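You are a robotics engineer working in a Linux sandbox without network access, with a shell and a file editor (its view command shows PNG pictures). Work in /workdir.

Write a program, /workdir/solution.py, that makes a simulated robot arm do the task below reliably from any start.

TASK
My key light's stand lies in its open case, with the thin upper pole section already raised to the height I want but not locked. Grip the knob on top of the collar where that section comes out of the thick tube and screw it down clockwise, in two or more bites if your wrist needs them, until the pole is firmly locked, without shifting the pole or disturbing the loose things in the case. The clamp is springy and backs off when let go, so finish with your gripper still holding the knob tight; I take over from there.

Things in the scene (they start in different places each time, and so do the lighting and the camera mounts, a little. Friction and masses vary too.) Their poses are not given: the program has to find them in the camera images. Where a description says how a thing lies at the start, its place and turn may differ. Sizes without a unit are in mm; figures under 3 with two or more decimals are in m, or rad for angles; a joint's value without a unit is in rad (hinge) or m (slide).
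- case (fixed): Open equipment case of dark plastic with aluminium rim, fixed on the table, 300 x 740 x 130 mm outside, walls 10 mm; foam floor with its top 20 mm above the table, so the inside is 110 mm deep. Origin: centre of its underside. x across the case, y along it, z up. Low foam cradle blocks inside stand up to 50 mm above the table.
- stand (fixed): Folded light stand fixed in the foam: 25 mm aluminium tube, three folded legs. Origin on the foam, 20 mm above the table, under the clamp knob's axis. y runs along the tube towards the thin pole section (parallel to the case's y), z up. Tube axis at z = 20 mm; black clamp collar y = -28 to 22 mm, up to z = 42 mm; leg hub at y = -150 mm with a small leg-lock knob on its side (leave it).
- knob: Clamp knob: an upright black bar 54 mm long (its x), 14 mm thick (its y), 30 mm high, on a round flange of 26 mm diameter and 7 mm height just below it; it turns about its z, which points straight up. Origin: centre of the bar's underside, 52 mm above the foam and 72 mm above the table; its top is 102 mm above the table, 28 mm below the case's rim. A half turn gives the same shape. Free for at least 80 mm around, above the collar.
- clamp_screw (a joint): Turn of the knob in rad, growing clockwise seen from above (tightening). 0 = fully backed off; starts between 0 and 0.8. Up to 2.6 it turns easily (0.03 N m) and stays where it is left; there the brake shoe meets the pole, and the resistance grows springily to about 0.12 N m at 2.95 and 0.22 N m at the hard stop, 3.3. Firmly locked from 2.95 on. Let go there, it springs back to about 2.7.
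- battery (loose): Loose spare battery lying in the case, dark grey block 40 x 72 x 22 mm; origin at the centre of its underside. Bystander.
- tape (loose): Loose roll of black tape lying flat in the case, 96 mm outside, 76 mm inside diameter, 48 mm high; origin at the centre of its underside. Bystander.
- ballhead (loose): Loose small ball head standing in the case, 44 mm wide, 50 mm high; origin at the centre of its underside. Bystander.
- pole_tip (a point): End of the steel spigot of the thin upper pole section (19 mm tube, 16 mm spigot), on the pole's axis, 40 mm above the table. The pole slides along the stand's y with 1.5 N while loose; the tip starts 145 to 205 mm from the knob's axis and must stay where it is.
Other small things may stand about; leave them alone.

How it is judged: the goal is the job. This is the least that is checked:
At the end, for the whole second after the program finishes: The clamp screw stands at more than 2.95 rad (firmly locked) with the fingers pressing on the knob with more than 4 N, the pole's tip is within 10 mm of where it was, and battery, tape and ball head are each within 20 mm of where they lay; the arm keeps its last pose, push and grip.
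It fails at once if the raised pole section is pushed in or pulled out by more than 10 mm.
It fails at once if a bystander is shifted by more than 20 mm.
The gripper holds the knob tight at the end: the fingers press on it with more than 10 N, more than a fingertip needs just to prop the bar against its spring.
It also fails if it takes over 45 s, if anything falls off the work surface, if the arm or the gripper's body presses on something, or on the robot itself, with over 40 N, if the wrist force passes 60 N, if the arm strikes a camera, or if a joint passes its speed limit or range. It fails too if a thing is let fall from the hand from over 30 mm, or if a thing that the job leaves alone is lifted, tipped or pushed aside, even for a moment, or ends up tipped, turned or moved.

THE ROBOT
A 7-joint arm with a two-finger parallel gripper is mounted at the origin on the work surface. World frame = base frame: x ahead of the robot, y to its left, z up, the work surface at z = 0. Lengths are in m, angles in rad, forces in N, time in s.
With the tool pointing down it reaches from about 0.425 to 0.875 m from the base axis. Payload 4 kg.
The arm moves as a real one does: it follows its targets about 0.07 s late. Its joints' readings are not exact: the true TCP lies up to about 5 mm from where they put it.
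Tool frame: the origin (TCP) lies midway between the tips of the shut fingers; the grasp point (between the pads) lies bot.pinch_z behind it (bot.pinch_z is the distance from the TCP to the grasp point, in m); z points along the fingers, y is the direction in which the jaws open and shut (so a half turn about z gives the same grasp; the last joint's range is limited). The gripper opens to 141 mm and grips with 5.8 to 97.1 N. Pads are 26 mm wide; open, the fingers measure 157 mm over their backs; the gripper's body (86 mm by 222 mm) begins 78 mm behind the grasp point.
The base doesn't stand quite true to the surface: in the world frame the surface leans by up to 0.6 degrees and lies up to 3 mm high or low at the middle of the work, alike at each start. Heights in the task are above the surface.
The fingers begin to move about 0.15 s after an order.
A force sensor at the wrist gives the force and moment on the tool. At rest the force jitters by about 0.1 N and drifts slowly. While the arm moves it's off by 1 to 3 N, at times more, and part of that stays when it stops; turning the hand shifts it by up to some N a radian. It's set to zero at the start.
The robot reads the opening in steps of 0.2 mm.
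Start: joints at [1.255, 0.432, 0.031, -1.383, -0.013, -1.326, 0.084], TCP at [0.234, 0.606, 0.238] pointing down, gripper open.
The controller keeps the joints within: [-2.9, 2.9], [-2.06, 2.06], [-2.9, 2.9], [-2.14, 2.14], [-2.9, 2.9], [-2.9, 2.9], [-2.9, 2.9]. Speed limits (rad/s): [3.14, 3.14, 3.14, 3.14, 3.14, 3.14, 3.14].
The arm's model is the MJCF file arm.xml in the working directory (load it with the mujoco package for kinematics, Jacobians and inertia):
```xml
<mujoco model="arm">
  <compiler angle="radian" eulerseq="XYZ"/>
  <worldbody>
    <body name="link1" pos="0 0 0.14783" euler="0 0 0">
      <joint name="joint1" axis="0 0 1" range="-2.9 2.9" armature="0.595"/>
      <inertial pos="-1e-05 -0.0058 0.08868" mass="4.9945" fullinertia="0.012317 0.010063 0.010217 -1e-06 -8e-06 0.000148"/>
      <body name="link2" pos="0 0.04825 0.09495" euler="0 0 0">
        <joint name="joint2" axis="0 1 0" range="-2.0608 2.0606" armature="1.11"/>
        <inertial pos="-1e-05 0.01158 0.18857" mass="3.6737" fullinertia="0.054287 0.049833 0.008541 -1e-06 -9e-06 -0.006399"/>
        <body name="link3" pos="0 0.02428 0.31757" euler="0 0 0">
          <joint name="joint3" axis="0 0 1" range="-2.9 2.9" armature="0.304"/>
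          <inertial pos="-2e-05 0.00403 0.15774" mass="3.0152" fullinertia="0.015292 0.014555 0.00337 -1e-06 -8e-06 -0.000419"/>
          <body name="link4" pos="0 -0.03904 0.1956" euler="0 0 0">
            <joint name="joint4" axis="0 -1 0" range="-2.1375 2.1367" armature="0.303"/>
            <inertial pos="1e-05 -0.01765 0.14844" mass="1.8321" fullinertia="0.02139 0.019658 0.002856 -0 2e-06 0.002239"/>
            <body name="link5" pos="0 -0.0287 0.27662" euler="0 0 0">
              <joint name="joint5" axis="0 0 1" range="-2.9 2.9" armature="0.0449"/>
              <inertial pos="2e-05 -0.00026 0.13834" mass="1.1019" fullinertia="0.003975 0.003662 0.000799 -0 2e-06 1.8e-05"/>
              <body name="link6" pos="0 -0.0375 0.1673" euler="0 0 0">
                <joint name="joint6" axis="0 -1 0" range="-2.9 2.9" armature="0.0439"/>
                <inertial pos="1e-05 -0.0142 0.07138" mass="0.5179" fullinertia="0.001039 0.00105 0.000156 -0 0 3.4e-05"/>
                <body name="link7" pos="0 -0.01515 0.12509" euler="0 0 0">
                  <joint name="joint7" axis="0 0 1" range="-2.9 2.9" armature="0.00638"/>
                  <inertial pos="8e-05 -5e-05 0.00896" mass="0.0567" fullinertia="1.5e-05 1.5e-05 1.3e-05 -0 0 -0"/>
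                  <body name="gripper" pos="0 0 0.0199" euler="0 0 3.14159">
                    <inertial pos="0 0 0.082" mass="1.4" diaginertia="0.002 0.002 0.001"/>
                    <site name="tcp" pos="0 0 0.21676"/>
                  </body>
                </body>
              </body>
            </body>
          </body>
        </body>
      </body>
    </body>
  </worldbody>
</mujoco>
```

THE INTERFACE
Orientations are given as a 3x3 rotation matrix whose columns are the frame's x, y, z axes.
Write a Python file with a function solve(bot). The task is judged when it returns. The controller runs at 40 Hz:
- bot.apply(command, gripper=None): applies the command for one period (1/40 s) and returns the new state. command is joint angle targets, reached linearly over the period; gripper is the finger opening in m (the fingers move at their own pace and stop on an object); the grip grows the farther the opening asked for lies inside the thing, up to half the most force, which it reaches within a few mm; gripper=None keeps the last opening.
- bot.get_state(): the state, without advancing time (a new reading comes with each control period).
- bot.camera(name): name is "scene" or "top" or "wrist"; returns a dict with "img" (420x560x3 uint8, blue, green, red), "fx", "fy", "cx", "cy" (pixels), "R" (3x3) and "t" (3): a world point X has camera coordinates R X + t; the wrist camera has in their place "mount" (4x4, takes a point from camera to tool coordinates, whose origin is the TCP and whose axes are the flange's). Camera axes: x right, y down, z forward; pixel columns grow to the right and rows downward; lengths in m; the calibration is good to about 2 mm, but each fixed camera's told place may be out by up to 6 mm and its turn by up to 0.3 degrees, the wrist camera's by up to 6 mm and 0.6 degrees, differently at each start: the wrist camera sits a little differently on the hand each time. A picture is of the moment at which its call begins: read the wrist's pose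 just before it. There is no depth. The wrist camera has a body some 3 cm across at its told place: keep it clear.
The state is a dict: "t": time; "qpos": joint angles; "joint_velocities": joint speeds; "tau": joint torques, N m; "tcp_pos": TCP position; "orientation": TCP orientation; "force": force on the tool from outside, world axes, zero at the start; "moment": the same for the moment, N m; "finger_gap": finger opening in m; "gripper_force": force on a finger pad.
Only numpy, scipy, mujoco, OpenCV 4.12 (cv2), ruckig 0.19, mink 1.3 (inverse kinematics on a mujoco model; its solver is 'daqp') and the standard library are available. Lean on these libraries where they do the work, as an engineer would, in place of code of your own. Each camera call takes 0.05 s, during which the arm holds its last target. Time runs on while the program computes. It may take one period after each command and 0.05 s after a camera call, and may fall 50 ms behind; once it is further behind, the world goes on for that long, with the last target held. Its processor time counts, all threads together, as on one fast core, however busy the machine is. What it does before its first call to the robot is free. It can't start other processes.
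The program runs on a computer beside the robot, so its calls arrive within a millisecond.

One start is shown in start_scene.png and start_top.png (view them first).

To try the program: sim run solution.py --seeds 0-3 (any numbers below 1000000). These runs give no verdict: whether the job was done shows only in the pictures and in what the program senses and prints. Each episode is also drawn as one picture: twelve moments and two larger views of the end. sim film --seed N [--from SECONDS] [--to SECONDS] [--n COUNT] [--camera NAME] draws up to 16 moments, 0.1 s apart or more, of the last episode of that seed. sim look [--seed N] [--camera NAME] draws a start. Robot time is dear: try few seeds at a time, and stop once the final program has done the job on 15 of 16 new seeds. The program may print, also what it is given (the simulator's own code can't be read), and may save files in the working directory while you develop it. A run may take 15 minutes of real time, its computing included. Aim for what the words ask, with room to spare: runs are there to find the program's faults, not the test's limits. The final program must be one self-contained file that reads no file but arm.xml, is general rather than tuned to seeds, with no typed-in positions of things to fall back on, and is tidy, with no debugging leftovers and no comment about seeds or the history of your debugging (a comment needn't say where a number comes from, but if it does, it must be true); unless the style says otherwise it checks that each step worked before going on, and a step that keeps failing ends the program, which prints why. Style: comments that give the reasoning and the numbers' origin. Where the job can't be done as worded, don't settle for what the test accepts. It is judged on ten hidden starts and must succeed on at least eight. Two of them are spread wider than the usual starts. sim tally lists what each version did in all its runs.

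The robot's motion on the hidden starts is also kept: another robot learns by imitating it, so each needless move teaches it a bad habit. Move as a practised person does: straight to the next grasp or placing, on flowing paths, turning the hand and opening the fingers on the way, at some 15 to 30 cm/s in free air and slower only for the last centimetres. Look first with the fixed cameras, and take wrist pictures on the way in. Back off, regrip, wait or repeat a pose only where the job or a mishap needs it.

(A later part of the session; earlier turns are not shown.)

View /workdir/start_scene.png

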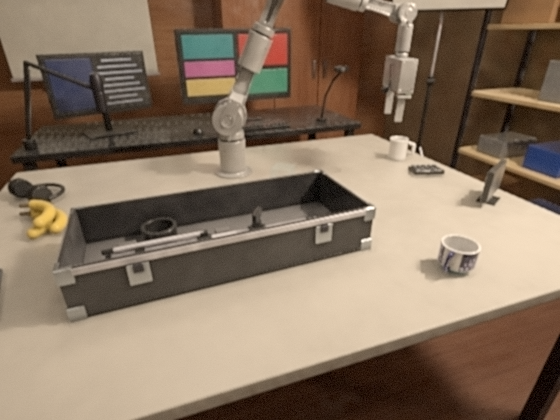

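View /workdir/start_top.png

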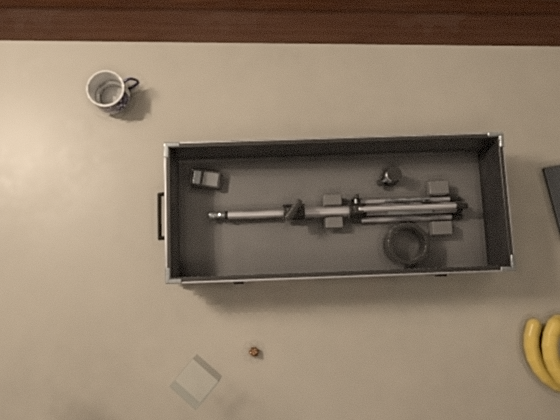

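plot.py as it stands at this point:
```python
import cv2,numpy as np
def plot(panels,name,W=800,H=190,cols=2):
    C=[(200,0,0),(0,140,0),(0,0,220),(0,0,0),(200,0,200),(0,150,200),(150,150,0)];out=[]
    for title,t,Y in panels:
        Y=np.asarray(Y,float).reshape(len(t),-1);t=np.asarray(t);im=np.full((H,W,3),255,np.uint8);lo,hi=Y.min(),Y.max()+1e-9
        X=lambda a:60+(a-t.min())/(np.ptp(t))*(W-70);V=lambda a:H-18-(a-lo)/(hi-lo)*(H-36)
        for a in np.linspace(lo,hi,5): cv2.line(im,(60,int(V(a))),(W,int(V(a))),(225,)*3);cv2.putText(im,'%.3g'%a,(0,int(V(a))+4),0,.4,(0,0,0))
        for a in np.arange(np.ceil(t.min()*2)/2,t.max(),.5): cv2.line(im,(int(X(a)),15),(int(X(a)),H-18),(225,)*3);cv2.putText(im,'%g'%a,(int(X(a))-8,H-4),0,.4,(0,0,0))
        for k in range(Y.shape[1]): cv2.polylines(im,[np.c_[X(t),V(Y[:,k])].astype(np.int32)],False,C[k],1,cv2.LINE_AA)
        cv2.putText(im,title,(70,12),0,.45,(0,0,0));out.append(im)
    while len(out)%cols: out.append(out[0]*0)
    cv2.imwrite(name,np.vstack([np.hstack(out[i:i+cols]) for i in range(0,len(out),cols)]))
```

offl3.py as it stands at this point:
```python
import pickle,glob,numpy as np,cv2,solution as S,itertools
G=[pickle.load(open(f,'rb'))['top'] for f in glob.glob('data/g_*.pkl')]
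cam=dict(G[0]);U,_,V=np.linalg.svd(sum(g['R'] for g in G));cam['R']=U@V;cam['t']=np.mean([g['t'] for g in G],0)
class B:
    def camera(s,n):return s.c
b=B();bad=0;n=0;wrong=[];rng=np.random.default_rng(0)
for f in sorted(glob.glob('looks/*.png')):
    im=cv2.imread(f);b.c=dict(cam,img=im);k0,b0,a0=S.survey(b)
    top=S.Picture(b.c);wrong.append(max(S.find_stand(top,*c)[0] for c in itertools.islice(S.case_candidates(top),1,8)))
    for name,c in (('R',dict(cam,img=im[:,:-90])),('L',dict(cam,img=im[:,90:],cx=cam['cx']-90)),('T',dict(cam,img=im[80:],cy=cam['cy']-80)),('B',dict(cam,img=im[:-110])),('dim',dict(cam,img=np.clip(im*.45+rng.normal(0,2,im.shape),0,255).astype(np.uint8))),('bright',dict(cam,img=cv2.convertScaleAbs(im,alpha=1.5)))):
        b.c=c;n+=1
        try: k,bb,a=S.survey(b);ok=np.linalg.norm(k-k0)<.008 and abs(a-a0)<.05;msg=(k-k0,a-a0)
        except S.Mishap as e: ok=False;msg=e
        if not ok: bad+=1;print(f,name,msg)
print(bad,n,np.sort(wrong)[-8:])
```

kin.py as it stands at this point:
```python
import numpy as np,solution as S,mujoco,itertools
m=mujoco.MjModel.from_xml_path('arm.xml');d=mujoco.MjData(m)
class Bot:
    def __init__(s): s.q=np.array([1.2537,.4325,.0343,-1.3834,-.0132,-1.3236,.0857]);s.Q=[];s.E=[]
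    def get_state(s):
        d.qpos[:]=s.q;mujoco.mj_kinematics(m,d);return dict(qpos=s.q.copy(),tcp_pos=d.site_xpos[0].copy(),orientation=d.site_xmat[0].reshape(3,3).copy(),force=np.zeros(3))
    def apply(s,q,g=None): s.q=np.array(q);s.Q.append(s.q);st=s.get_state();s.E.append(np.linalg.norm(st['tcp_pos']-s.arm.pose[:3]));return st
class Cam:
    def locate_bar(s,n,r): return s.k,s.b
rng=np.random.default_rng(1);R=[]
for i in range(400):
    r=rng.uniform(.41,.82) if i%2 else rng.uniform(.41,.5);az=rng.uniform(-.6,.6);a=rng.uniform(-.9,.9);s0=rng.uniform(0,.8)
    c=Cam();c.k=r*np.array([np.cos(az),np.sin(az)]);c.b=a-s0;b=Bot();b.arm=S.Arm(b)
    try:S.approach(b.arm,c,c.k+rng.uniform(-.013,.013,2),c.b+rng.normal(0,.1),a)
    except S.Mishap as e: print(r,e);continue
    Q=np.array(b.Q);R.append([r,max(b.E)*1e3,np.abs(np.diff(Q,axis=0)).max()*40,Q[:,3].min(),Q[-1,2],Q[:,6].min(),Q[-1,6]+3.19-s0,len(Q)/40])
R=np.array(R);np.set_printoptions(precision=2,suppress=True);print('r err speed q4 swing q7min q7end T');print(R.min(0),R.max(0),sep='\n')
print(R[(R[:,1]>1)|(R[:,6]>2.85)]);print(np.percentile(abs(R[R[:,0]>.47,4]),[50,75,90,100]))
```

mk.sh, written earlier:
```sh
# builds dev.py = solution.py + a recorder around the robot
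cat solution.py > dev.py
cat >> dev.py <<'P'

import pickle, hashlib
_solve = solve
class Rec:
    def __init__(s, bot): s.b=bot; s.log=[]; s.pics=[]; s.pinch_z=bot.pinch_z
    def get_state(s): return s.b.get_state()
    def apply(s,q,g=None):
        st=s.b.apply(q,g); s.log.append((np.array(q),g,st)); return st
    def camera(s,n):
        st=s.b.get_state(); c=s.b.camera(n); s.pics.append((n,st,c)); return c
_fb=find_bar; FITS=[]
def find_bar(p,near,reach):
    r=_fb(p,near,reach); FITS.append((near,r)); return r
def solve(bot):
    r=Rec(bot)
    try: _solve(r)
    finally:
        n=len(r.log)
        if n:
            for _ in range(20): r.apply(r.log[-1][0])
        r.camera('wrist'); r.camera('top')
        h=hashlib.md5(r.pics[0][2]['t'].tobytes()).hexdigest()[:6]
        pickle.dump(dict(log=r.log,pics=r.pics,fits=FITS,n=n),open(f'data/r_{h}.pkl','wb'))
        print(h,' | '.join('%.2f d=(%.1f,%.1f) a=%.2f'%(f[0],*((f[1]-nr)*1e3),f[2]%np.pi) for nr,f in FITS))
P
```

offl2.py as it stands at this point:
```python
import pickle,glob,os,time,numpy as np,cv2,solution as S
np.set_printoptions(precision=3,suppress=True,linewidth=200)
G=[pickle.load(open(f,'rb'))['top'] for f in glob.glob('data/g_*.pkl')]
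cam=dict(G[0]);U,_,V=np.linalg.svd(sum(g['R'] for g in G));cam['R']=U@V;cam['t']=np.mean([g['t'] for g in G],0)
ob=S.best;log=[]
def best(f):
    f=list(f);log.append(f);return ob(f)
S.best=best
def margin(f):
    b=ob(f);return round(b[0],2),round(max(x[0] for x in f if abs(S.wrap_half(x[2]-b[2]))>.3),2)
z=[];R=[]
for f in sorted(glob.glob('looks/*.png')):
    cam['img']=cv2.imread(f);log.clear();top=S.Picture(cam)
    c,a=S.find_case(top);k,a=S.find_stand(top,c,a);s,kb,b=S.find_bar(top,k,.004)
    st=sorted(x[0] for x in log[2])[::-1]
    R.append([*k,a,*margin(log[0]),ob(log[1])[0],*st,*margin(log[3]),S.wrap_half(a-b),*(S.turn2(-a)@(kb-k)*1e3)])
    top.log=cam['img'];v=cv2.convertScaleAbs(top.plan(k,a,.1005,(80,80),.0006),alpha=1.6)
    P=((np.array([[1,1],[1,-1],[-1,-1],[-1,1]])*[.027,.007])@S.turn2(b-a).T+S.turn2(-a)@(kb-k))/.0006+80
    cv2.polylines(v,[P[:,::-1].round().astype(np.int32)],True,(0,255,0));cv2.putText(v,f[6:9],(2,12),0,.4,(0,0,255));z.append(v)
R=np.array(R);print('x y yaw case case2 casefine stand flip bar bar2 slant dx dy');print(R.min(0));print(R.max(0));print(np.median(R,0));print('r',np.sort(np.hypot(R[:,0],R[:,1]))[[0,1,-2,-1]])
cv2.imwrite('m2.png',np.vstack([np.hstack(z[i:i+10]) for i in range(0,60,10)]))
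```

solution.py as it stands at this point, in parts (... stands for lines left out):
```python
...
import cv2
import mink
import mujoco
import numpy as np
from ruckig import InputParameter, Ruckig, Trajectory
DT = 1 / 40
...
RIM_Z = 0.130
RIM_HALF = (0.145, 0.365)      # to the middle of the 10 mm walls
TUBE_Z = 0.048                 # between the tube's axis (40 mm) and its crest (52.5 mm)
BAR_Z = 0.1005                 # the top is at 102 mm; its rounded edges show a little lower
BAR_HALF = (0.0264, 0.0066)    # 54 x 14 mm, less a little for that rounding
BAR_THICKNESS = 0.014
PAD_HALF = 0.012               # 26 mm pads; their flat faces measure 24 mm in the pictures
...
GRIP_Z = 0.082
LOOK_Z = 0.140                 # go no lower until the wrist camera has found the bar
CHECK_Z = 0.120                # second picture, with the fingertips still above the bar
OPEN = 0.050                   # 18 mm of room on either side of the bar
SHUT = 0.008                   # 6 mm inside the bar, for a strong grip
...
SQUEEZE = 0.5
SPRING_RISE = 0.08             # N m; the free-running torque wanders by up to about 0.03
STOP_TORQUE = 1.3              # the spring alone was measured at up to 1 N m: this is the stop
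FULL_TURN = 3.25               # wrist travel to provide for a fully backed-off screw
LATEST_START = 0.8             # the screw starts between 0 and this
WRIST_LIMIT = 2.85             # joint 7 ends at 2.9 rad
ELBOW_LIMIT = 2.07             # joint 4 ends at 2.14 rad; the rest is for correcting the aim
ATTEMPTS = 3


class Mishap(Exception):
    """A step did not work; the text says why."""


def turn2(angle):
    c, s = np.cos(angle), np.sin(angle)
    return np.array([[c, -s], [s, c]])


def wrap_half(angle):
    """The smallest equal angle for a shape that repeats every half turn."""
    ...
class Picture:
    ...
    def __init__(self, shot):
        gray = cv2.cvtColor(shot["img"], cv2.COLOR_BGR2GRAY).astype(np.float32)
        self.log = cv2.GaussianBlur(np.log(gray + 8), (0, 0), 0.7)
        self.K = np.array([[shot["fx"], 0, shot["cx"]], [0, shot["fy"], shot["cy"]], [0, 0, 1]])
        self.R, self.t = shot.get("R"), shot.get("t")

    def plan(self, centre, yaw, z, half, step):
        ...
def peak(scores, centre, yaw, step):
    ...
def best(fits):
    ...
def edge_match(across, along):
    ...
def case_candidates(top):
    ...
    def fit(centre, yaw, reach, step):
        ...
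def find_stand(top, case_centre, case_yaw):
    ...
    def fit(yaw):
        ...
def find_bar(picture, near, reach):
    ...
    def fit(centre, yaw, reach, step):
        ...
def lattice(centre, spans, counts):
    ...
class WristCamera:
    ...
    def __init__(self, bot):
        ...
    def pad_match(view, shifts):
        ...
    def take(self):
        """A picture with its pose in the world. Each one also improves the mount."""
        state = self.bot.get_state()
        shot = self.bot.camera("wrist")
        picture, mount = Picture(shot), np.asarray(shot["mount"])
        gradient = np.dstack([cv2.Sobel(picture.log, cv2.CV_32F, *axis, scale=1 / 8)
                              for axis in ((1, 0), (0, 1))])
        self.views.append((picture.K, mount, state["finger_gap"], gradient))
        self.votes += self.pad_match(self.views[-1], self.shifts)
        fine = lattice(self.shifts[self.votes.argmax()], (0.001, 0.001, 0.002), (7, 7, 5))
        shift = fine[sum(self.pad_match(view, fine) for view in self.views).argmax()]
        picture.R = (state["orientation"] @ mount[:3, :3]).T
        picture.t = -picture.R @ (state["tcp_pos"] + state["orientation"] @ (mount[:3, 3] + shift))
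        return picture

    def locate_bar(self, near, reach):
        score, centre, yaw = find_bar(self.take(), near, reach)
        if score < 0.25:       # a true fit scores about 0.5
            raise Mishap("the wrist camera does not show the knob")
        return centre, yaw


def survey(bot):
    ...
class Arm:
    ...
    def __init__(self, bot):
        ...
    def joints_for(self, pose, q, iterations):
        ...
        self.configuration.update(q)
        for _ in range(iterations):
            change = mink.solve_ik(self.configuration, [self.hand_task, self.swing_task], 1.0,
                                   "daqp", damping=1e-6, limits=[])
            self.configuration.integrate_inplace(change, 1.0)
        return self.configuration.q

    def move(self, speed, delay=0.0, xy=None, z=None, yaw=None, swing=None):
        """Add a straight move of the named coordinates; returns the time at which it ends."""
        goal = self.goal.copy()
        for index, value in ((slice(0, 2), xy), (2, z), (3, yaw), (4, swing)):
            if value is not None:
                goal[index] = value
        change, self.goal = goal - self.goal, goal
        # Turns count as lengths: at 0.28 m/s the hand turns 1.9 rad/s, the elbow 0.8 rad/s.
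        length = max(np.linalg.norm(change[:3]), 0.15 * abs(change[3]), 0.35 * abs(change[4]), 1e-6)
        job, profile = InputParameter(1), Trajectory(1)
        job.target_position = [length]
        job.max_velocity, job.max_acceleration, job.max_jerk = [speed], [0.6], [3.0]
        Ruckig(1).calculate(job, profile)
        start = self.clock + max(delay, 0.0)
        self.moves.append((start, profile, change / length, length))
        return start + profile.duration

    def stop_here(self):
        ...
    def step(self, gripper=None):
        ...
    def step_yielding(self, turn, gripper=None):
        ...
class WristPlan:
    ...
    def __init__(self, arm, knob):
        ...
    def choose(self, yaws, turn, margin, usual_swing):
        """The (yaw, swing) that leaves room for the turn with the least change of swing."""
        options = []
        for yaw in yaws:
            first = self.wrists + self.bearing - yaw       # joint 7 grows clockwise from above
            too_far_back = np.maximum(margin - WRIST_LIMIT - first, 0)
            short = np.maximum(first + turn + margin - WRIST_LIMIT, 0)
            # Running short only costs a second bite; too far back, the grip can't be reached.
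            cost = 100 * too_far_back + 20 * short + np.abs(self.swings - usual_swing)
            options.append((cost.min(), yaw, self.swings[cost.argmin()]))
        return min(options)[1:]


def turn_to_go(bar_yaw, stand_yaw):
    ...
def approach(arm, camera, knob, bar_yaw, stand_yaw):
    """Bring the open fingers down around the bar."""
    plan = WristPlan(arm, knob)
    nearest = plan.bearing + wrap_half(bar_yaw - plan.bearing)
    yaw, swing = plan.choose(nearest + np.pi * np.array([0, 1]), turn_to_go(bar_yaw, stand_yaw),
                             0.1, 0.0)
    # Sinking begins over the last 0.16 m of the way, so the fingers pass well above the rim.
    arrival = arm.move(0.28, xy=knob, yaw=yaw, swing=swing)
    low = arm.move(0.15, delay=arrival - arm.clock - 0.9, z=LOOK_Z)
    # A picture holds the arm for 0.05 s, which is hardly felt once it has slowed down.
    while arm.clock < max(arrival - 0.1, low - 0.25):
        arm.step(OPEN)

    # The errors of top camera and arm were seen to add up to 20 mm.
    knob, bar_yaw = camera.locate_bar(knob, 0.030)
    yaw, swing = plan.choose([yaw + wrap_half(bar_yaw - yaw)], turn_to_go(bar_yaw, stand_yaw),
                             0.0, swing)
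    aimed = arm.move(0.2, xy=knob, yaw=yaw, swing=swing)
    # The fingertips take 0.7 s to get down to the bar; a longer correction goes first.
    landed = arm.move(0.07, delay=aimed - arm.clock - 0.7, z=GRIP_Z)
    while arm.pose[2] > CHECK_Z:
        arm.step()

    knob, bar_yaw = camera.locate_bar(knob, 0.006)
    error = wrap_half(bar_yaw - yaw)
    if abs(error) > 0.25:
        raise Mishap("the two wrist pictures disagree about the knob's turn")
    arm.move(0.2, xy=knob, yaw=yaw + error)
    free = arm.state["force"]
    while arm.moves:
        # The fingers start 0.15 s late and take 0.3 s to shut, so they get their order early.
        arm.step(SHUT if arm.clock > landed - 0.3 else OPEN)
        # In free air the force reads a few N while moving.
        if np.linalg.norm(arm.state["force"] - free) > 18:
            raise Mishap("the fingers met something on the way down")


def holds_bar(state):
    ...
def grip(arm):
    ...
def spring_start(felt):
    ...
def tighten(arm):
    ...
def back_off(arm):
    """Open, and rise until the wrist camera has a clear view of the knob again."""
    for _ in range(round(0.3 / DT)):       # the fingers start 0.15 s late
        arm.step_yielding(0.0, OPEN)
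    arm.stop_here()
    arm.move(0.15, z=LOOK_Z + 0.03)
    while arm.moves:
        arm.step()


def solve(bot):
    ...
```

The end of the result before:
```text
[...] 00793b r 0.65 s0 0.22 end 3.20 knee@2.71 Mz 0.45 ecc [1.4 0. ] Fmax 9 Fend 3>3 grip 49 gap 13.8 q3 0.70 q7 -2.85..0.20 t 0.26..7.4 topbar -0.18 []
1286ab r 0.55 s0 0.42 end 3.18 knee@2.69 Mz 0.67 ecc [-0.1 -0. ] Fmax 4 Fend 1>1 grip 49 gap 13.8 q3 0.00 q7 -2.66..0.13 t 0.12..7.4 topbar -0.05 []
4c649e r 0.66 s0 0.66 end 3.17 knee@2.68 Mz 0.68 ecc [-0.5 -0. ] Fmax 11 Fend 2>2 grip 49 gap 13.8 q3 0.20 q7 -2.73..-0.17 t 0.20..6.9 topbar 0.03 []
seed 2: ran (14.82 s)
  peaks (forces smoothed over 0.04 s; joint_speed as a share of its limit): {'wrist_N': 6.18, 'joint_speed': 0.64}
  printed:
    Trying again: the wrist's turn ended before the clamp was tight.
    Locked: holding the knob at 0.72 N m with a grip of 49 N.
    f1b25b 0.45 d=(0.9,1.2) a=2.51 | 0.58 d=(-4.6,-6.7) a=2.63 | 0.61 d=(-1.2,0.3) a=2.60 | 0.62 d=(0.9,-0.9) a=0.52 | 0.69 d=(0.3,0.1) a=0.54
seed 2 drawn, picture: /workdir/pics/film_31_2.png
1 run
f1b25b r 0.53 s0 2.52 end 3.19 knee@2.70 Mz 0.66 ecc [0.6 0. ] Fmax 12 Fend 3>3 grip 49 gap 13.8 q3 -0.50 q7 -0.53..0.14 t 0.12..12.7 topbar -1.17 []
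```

```bash
cd /workdir; cat > tb.py <<'E'
import pickle,glob,numpy as np,cv2,solution as S
np.set_printoptions(precision=2,suppress=True,linewidth=200)
DD=[]
for f in glob.glob('data/r_*.pkl'):
    D=pickle.load(open(f,'rb'));top=S.Picture(D['pics'][0][2]);k=next(f for f in (S.find_stand(top,*c) for c in S.case_candidates(top)) if f[0]>.52)[1]
    DD.append((D['pics'][0][2],k,D['fits'][2][1][2]))
for blur in(0,.7):
  for hw in(.0048,.0054,.006,.0066):
    for reach in(.002,.004):
        S.BAR_HALF=(.0264,hw);E=[]
        for c,k,b in DD:
            top=S.Picture(c)
            if not blur: top.log=np.log(cv2.cvtColor(c['img'],cv2.COLOR_BGR2GRAY).astype(np.float32)+8)
            E.append(S.wrap_half(S.find_bar(top,k,reach)[2]-b))
        print(blur,hw,reach,np.array(E),'rms %.2f'%np.sqrt(np.mean(np.square(E))))
E
python tb.py
cat > chk.py <<'E'
# stand-aligned plan views from the wrist camera, before the grip and after the end
import pickle,sys,numpy as np,cv2,solution as S
class B:
    def get_state(s):return s.p[1]
    def camera(s,n):return s.p[2]
out=[]
for h in sys.argv[1:]:
    D=pickle.load(open(f'data/r_{h}.pkl','rb'));top=S.Picture(D['pics'][0][2]);a=next(f for f in (S.find_stand(top,*c) for c in S.case_candidates(top)) if f[0]>.52)[2]
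    k=D['fits'][-1][1][1];W=[p for p in D['pics'] if p[0]=='wrist'];b=B();w=S.WristCamera(b);row=[]
    for p in W[:3]: b.p=p;P=w.take()
    M=W[0][2]['mount'];sh=W[2][1]['orientation'].T@(-P.R.T@P.t-W[2][1]['tcp_pos'])
    for p in (W[2],W[-1]):
        P=S.Picture(p[2]);P.log=p[2]['img'];P.R=(p[1]['orientation']@M[:3,:3]).T;P.t=-P.R@(p[1]['tcp_pos']+p[1]['orientation']@sh)
        v=P.plan(k+S.turn2(a)@[0,.08],a,.04,(40,200),.0008)
        for y in range(130,221,10): cv2.line(v,(int(200+(y-80)/.8),0),(int(200+(y-80)/.8),22),(0,255,0))
        row.append(v)
    out.append(np.vstack(row+[v[:6]*0]))
while len(out)%4: out.append(out[0]*0)
cv2.imwrite('m2.png',np.vstack([np.hstack(out[i:i+4]) for i in range(0,len(out),4)]))
E
python chk.py 923aac dc236f $(grep -oE '^    [0-9a-f]{6} ' out.txt)
python - <<'E'
import pickle,numpy as np
from plot import plot
P=[]
for h in('93bff3','00793b','4c649e'):
    S=[l[2] for l in pickle.load(open(f'data/r_{h}.pkl','rb'))['log']];g=lambda k:np.array([s[k] for s in S]);t=g('t')
    P+=[(h+' vel',t[1:],np.diff(g('tcp_pos'),axis=0)/np.diff(t)[:,None]),('qd',t,g('joint_velocities')),('z,gap',t,np.c_[g('tcp_pos')[:,2],g('finger_gap')]),('q',t,g('qpos'))]
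plot(P,'m.png')
E
```

View /workdir/m2.png

View /workdir/m.png

```text
0 0.0048 0.002 [-0.29  0.   -0.26  0.01 -0.03  0.24  0.07  0.05 -0.18 -0.05] rms 0.16
0 0.0048 0.004 [-0.29  0.    0.04  0.01 -0.03  0.    0.08  0.01  0.   -0.05] rms 0.10
0 0.0054 0.002 [-0.27  0.03 -0.26 -0.04  0.04  0.18  0.    0.1  -0.18 -0.04] rms 0.15
0 0.0054 0.004 [-0.27  0.03 -0.26 -0.04  0.04 -0.04  0.    0.03 -0.18 -0.04] rms 0.14
0 0.006 0.002 [-0.29  0.03 -0.26 -0.04  0.07  0.14  0.   -0.01  0.01 -0.03] rms 0.13
0 0.006 0.004 [-0.29  0.01 -0.26 -0.04 -0.01  0.    0.    0.    0.01 -0.03] rms 0.12
0 0.0066 0.002 [-0.2   0.   -0.16  0.04 -0.07 -0.05  0.01 -0.01 -0.03  0.01] rms 0.09
0 0.0066 0.004 [-0.2   0.   -0.16  0.04 -0.01 -0.12  0.01  0.   -0.03  0.01] rms 0.09
0.7 0.0048 0.002 [-0.3   0.03 -0.1   0.01  0.    0.17  0.08  0.01 -0.18 -0.05] rms 0.13
0.7 0.0048 0.004 [-0.3   0.03 -0.1   0.01  0.   -0.01  0.09  0.03  0.07 -0.05] rms 0.11
0.7 0.0054 0.002 [-0.3   0.01 -0.25 -0.05  0.    0.17 -0.01 -0.05 -0.18 -0.05] rms 0.15
0.7 0.0054 0.004 [-0.3   0.03 -0.25 -0.05  0.   -0.01 -0.01  0.01  0.05 -0.05] rms 0.13
0.7 0.006 0.002 [-0.29  0.03 -0.24 -0.03 -0.01 -0.08  0.   -0.04 -0.18 -0.05] rms 0.14
0.7 0.006 0.004 [-0.29  0.03 -0.24 -0.03 -0.01 -0.08  0.    0.   -0.18 -0.05] rms 0.14
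0.7 0.0066 0.002 [-0.3   0.03 -0.21  0.04  0.   -0.08 -0.09 -0.08 -0.18 -0.07] rms 0.14
0.7 0.0066 0.004 [-0.3   0.03 -0.21  0.04  0.   -0.08 -0.09 -0.05 -0.18  0.01] rms 0.14
```

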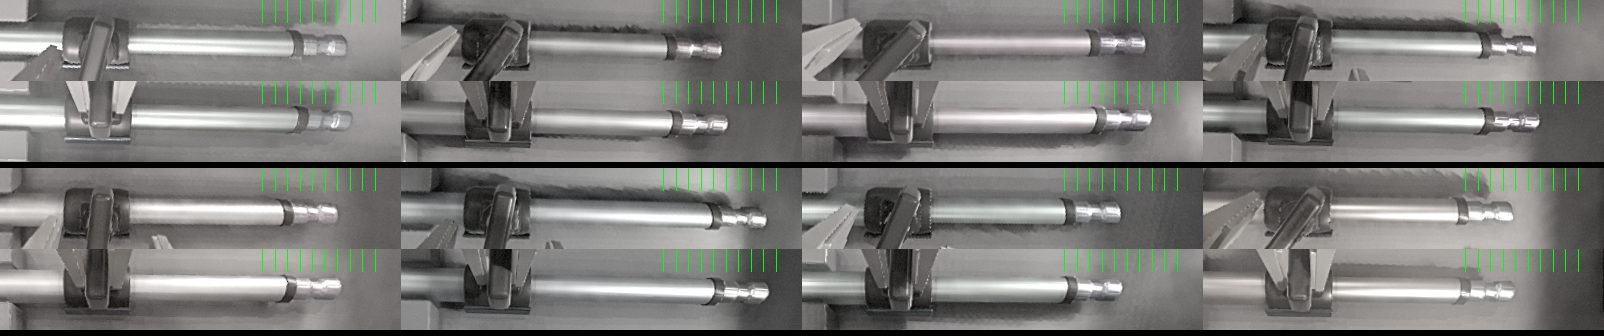

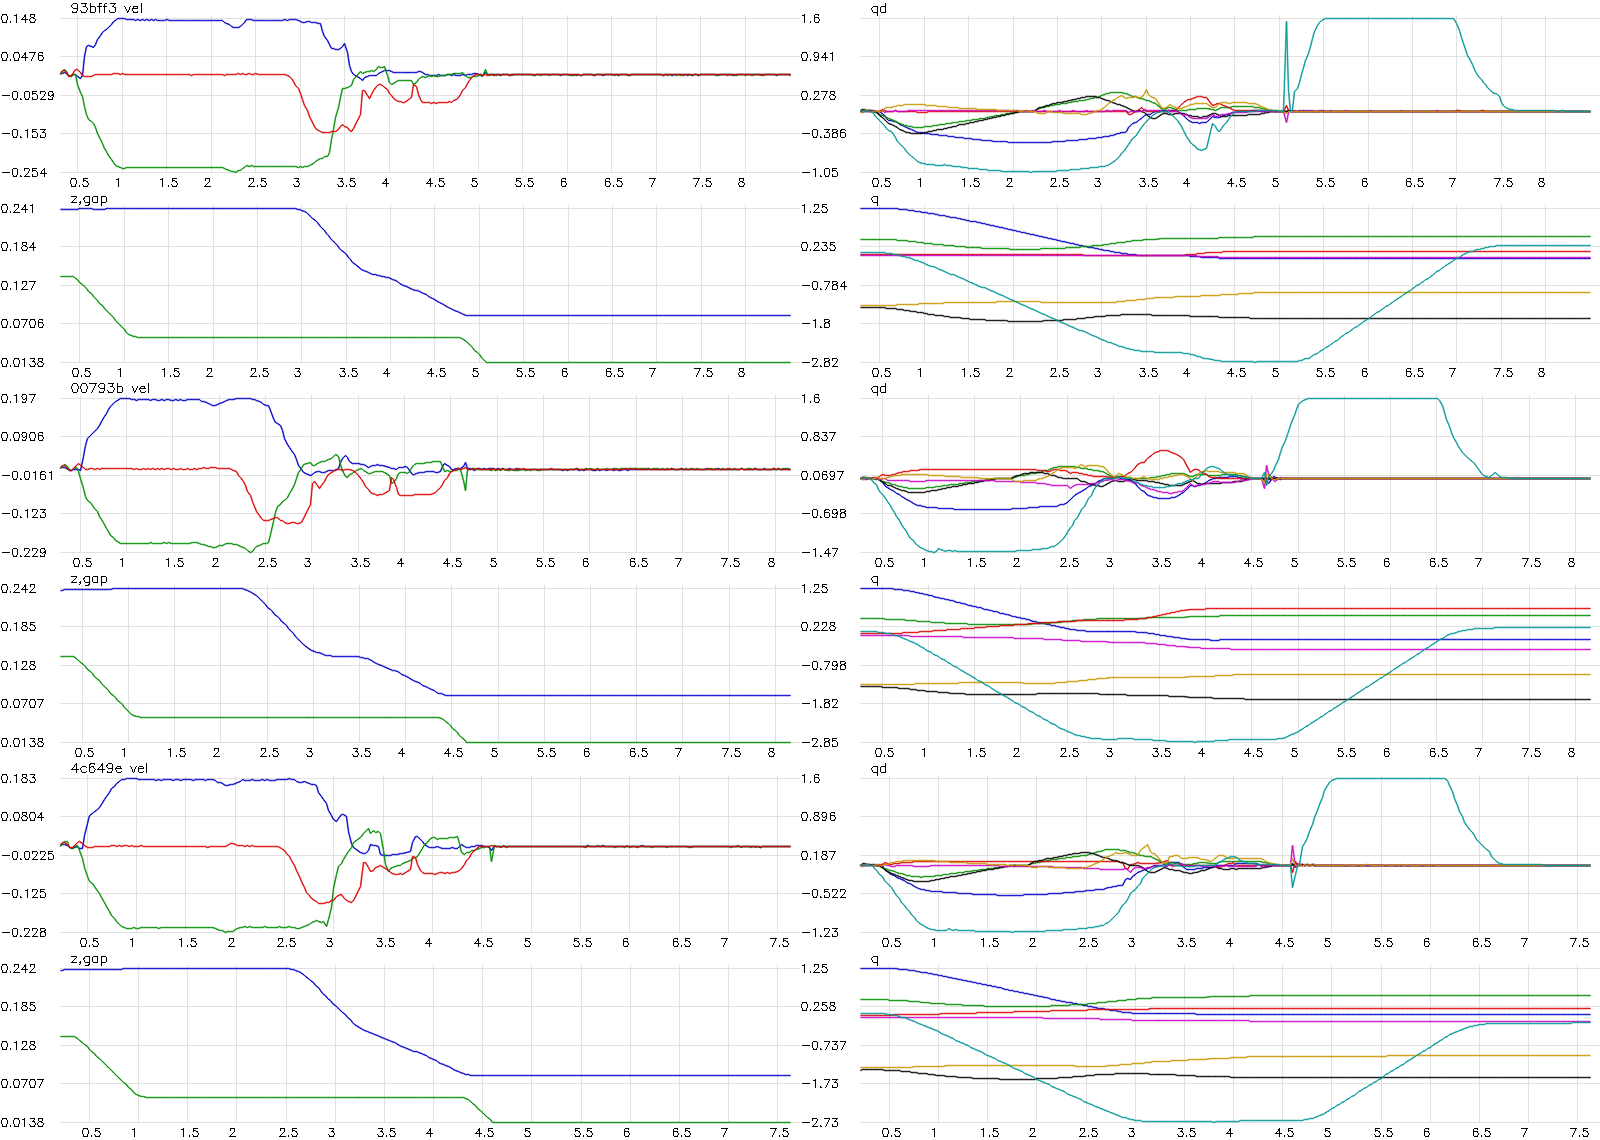

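```bash
cd /workdir; cat > chk2.py <<'E'
# top camera before / after, plus measured image shift of the pole tip
import pickle,sys,numpy as np,cv2,solution as S
out=[]
for h in sys.argv[1:]:
    D=pickle.load(open(f'data/r_{h}.pkl','rb'));top=S.Picture(D['pics'][0][2]);_,k,a=next(f for f in (S.find_stand(top,*c) for c in S.case_candidates(top)) if f[0]>.52)
    row=[];prof=[]
    for p in (D['pics'][0],D['pics'][-1]):
        P=S.Picture(p[2]);prof.append(P.plan(k+S.turn2(a)@[0,.17],a,.04,(12,110),.0005).mean(0));P.log=p[2]['img'];row.append(P.plan(k+S.turn2(a)@[0,-.04],a,.04,(80,190),.0018))
    d=[np.diff(p) for p in prof];c=[np.corrcoef(d[0][30:-30],d[1][30+s:len(d[1])-30+s])[0,1] for s in range(-20,21)]
    print(h,'tip shift %.1f mm (corr %.2f)'%((np.argmax(c)-20)*.5,max(c)))
    out.append(np.vstack(row+[row[0][:6]*0]))
while len(out)%4: out.append(out[0]*0)
cv2.imwrite('m2.png',cv2.convertScaleAbs(np.vstack([np.hstack(out[i:i+4]) for i in range(0,len(out),4)]),alpha=1.4))
E
python chk2.py 923aac dc236f $(grep -oE '^    [0-9a-f]{6} ' out.txt)
cat > trk.py <<'E'
import pickle,numpy as np,mujoco,sys
from plot import plot
m=mujoco.MjModel.from_xml_path('arm.xml');d=mujoco.MjData(m)
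def fk(q):
    d.qpos[:]=q;mujoco.mj_kinematics(m,d);return d.site_xpos[0].copy()
P=[]
for h in sys.argv[1:]:
    L=pickle.load(open(f'data/r_{h}.pkl','rb'))['log'];S=[l[2] for l in L];g=lambda k:np.array([s[k] for s in S]);t=g('t');C=np.array([fk(l[0]) for l in L]);X=g('tcp_pos')
    i=np.argmax(X[:,2]<.232);j=np.argmax(g('gripper_force')>5)+5
    P+=[(h+' xy meas, cmd (mm)',t[i+12:j],(np.c_[X[:,:2],C[:,:2]][i+12:j]-np.tile(X[j,:2],2))*1e3),('vel meas,cmd',t[1:j],(np.diff(np.c_[X,C],axis=0)/np.diff(t)[:,None])[:j-1])]
plot(P,'m.png',H=260)
E
python trk.py 93bff3 00793b 4c649e
```

View /workdir/m2.png

View /workdir/m.png

```text
923aac tip shift 0.0 mm (corr 0.12)
dc236f tip shift 0.0 mm (corr 0.28)
414685 tip shift 0.0 mm (corr 0.99)
c47699 tip shift 0.0 mm (corr 0.58)
93bff3 tip shift 0.0 mm (corr 0.99)
00793b tip shift 0.0 mm (corr 0.94)
1286ab tip shift 0.5 mm (corr 0.99)
4c649e tip shift 6.5 mm (corr 0.62)
```

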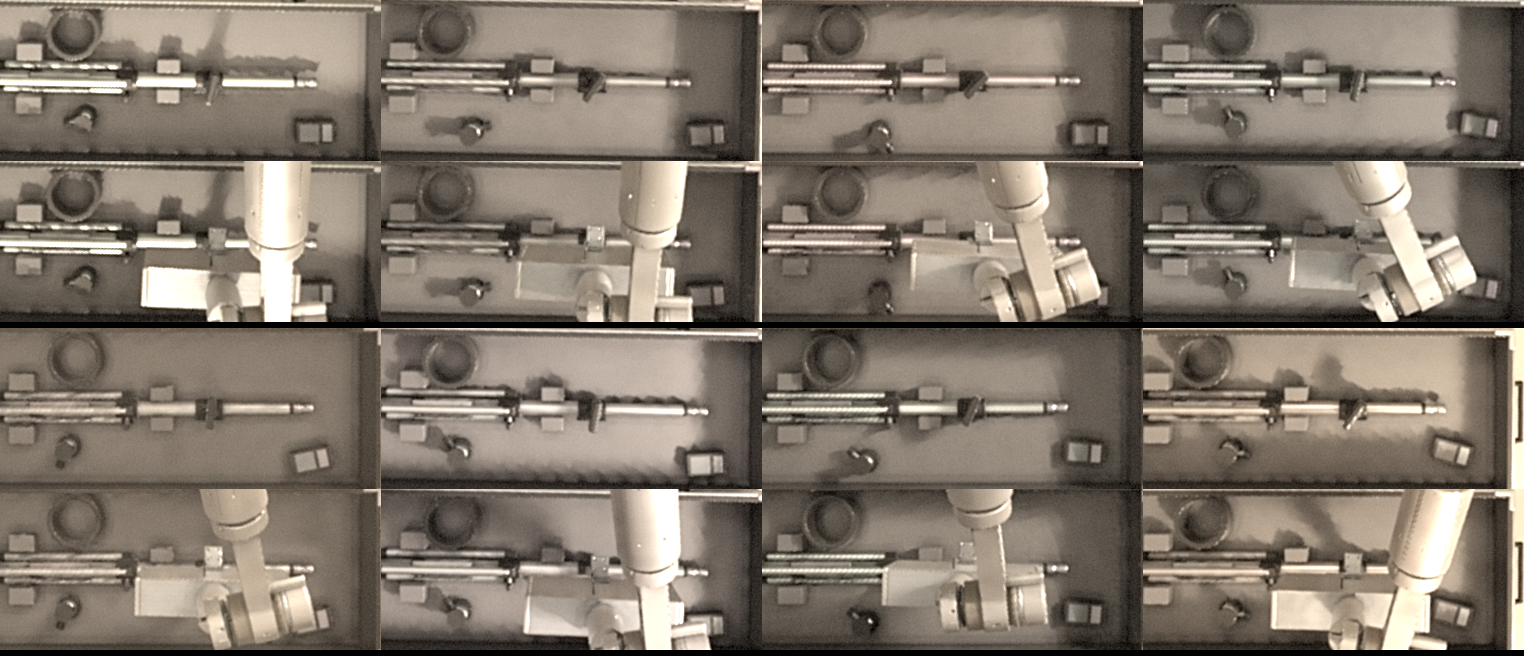

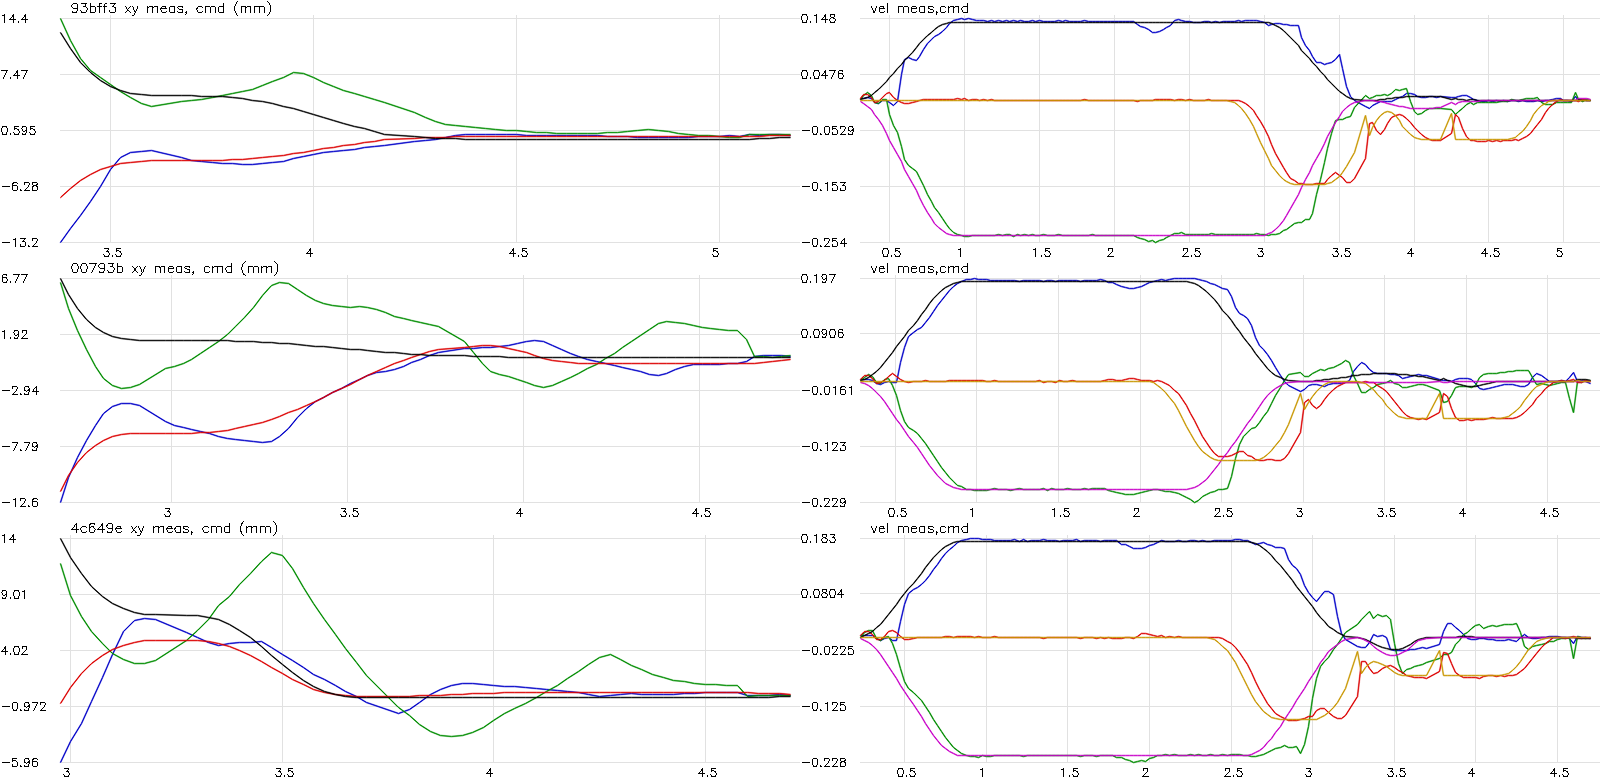

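```bash
cd /workdir; python - <<'E'
s=open('solution.py').read()
s=s.replace("self.log = cv2.GaussianBlur(np.log(gray + 8), (0, 0), 0.7)","self.log = np.log(gray + 8)")
s=s.replace('''        gradient = np.dstack([cv2.Sobel(picture.log''','''        picture.log = cv2.GaussianBlur(picture.log, (0, 0), 0.7)     # its pictures are grainy
        gradient = np.dstack([cv2.Sobel(picture.log''')
s=s.replace("if score < 0.25:       # a true fit scores about 0.5","if score < 0.35:       # true fits score 0.5 to 0.7, wrong ones about 0.3")
s=s.replace('''    def move(self, speed, delay=0.0, xy''','''    def move(self, limits, delay=0.0, xy''')
s=s.replace("job.max_velocity, job.max_acceleration, job.max_jerk = [speed], [0.6], [3.0]","job.max_velocity, job.max_acceleration, job.max_jerk = ([limit] for limit in limits)")
s=s.replace("ATTEMPTS = 3\n",'''ATTEMPTS = 3

# Limits of speed, acceleration and jerk (m, s). The long move brakes gently, because hard
# braking leaves the hand rocking by some 4 mm in the joints' play.
TRAVEL = (0.28, 0.4, 0.7)
SHORT = (0.15, 0.6, 3.0)
LANDING = (0.07, 0.6, 3.0)
''')
s=s.replace("arm.move(0.28,","arm.move(TRAVEL,").replace("arm.move(0.15,","arm.move(SHORT,").replace("arm.move(0.2,","arm.move(SHORT,").replace("arm.move(0.07,","arm.move(LANDING,")
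s=s.replace("over the last 0.16 m of the way, so the fingers pass well above the rim.","over the last 0.13 m of the way, so the fingers pass well above the rim.").replace("arrival - arm.clock - 0.9","arrival - arm.clock - 1.1")
s=s.replace("max(arrival - 0.1, low - 0.25)","max(arrival - 0.3, low - 0.25)")
s=s.replace('''    yaw, swing = plan.choose(nearest + np.pi * np.array([0, 1]), turn_to_go(bar_yaw, stand_yaw),
                             0.1, 0.0)''','''    # The top camera's reading of the bar's turn may be 0.2 rad out.
    yaw, swing = plan.choose([nearest, nearest + np.pi], turn_to_go(bar_yaw, stand_yaw),
                             margin=0.2, usual_swing=0.0)''')
s=s.replace("                             0.0, swing)","                             margin=0.0, usual_swing=swing)")
s=s.replace("np.maximum(first + turn + margin - WRIST_LIMIT, 0)","np.maximum(first + turn - WRIST_LIMIT, 0)")
s=s.replace('''"""The (yaw, swing) that leaves room for the turn with the least change of swing."""''','''"""The (yaw, swing) with room for `turn` ahead and `margin` behind, nearest the usual swing."""''')
open('solution.py','w').write(s)
E
python offl3.py | tail -3; python kin.py;  sed -i 's/c,a=S.find_case(top);k,a=S.find_stand(top,c,a)/c,a=next(S.case_candidates(top));_,k,a=S.find_stand(top,c,a)/; s/for x in log\[2\])/for x in log[2])/; s/margin(log\[3\])/margin(log[4])/' offl2.py; python offl2.py; sh mk.sh; sim run dev.py --seeds 9-12 | tee out.txt | grep -v drawn; H=$(grep -oE '^    [0-9a-f]{6} ' out.txt); python ev.py $H; python trk.py $H
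```

View /workdir/m.png

```text
looks/143.png B (array([ 0.01300665, -0.01433037]), np.float64(-2.0420352248333655))
1 360 [0.86926043 0.88503939 0.88607866 0.88976234 0.89701414 0.90217483
 0.91603172 0.94448757]
r err speed q4 swing q7min q7end T
[ 0.41  0.    0.33 -2.1  -1.2  -2.85 -0.39  3.55]
[ 0.82  0.    2.03 -1.38  0.8   0.09  2.88  6.15]
[[ 0.41  0.    0.79 -1.96 -1.2  -0.22  2.88  4.58]
 [ 0.44  0.    0.7  -1.89 -1.2  -0.19  2.86  4.47]]
[0.  0.1 0.6 1. ]
x y yaw case case2 casefine stand flip bar bar2 slant dx dy
[ 0.407 -0.132 -0.637  0.52   0.38   0.535  0.637  0.211  0.27   0.2    0.031 -4.431 -4.937]
[0.693 0.207 0.794 0.92  0.47  0.89  0.961 0.464 0.59  0.43  0.838 4.212 2.398]
[ 0.567  0.024  0.039  0.71   0.415  0.769  0.831  0.337  0.43   0.295  0.332  0.348 -1.604]
r [0.426 0.439 0.671 0.694]
seed 9: ran (9.5 s, 0.05 s of it while the program computed)
  peaks (forces smoothed over 0.04 s; joint_speed as a share of its limit): {'wrist_N': 2.87, 'joint_speed': 0.51}
  printed:
    Locked: holding the knob at 0.75 N m with a grip of 49 N.
    4c649e 0.55 d=(4.0,0.3) a=2.98 | 0.73 d=(-2.5,-6.3) a=3.01 | 0.65 d=(-0.9,0.1) a=3.01
seed 10: ran (10.22 s, 0.29 s of it while the program computed)
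  peaks (forces smoothed over 0.04 s; joint_speed as a share of its limit): {'wrist_N': 1.89, 'joint_speed': 0.51}
  printed:
    Locked: holding the knob at 0.74 N m with a grip of 49 N.
    82f367 0.32 d=(-0.3,0.8) a=1.95 | 0.60 d=(1.2,-5.7) a=1.99 | 0.61 d=(0.2,0.4) a=2.00
seed 11: ran (10.13 s, 0.41 s of it while the program computed)
  peaks (forces smoothed over 0.04 s; joint_speed as a share of its limit): {'wrist_N': 5.26, 'joint_speed': 0.51}
  printed:
    Locked: holding the knob at 0.53 N m with a grip of 49 N.
    f4387c 0.44 d=(0.0,0.0) a=2.80 | 0.64 d=(8.2,-3.9) a=2.83 | 0.66 d=(0.8,0.4) a=2.83
seed 12: ran (9.48 s, 0.33 s of it while the program computed)
  peaks (forces smoothed over 0.04 s; joint_speed as a share of its limit): {'wrist_N': 3.16, 'joint_speed': 0.51}
  printed:
    Locked: holding the knob at 0.54 N m with a grip of 49 N.
    1099bf 0.52 d=(3.0,-4.2) a=0.00 | 0.64 d=(1.2,-10.2) a=3.13 | 0.66 d=(0.6,-0.3) a=3.13
4 run
4c649e r 0.66 s0 0.62 end 3.19 knee@2.70 Mz 0.70 ecc [0.9 0.1] Fmax 10 Fend 2>2 grip 49 gap 13.8 q3 -0.30 q7 0.09..2.73 t 0.12..7.3 topbar -0.03 [(3.52, 0.125)]
82f367 r 0.66 s0 0.70 end 3.19 knee@2.70 Mz 0.69 ecc [-0.5 -0. ] Fmax 3 Fend 1>1 grip 49 gap 13.8 q3 -0.00 q7 -2.11..0.38 t 0.42..8.1 topbar -0.05 []
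f4387c r 0.46 s0 0.03 end 3.17 knee@2.68 Mz 0.50 ecc [-0.6  0. ] Fmax 10 Fend 5>5 grip 49 gap 13.8 q3 -1.20 q7 -0.39..2.76 t 0.53..8.0 topbar -0.03 []
1099bf r 0.52 s0 0.58 end 3.18 knee@2.69 Mz 0.52 ecc [0.9 0.1] Fmax 10 Fend 3>4 grip 49 gap 13.8 q3 -0.30 q7 0.09..2.76 t 0.46..7.3 topbar 0.01 []
```

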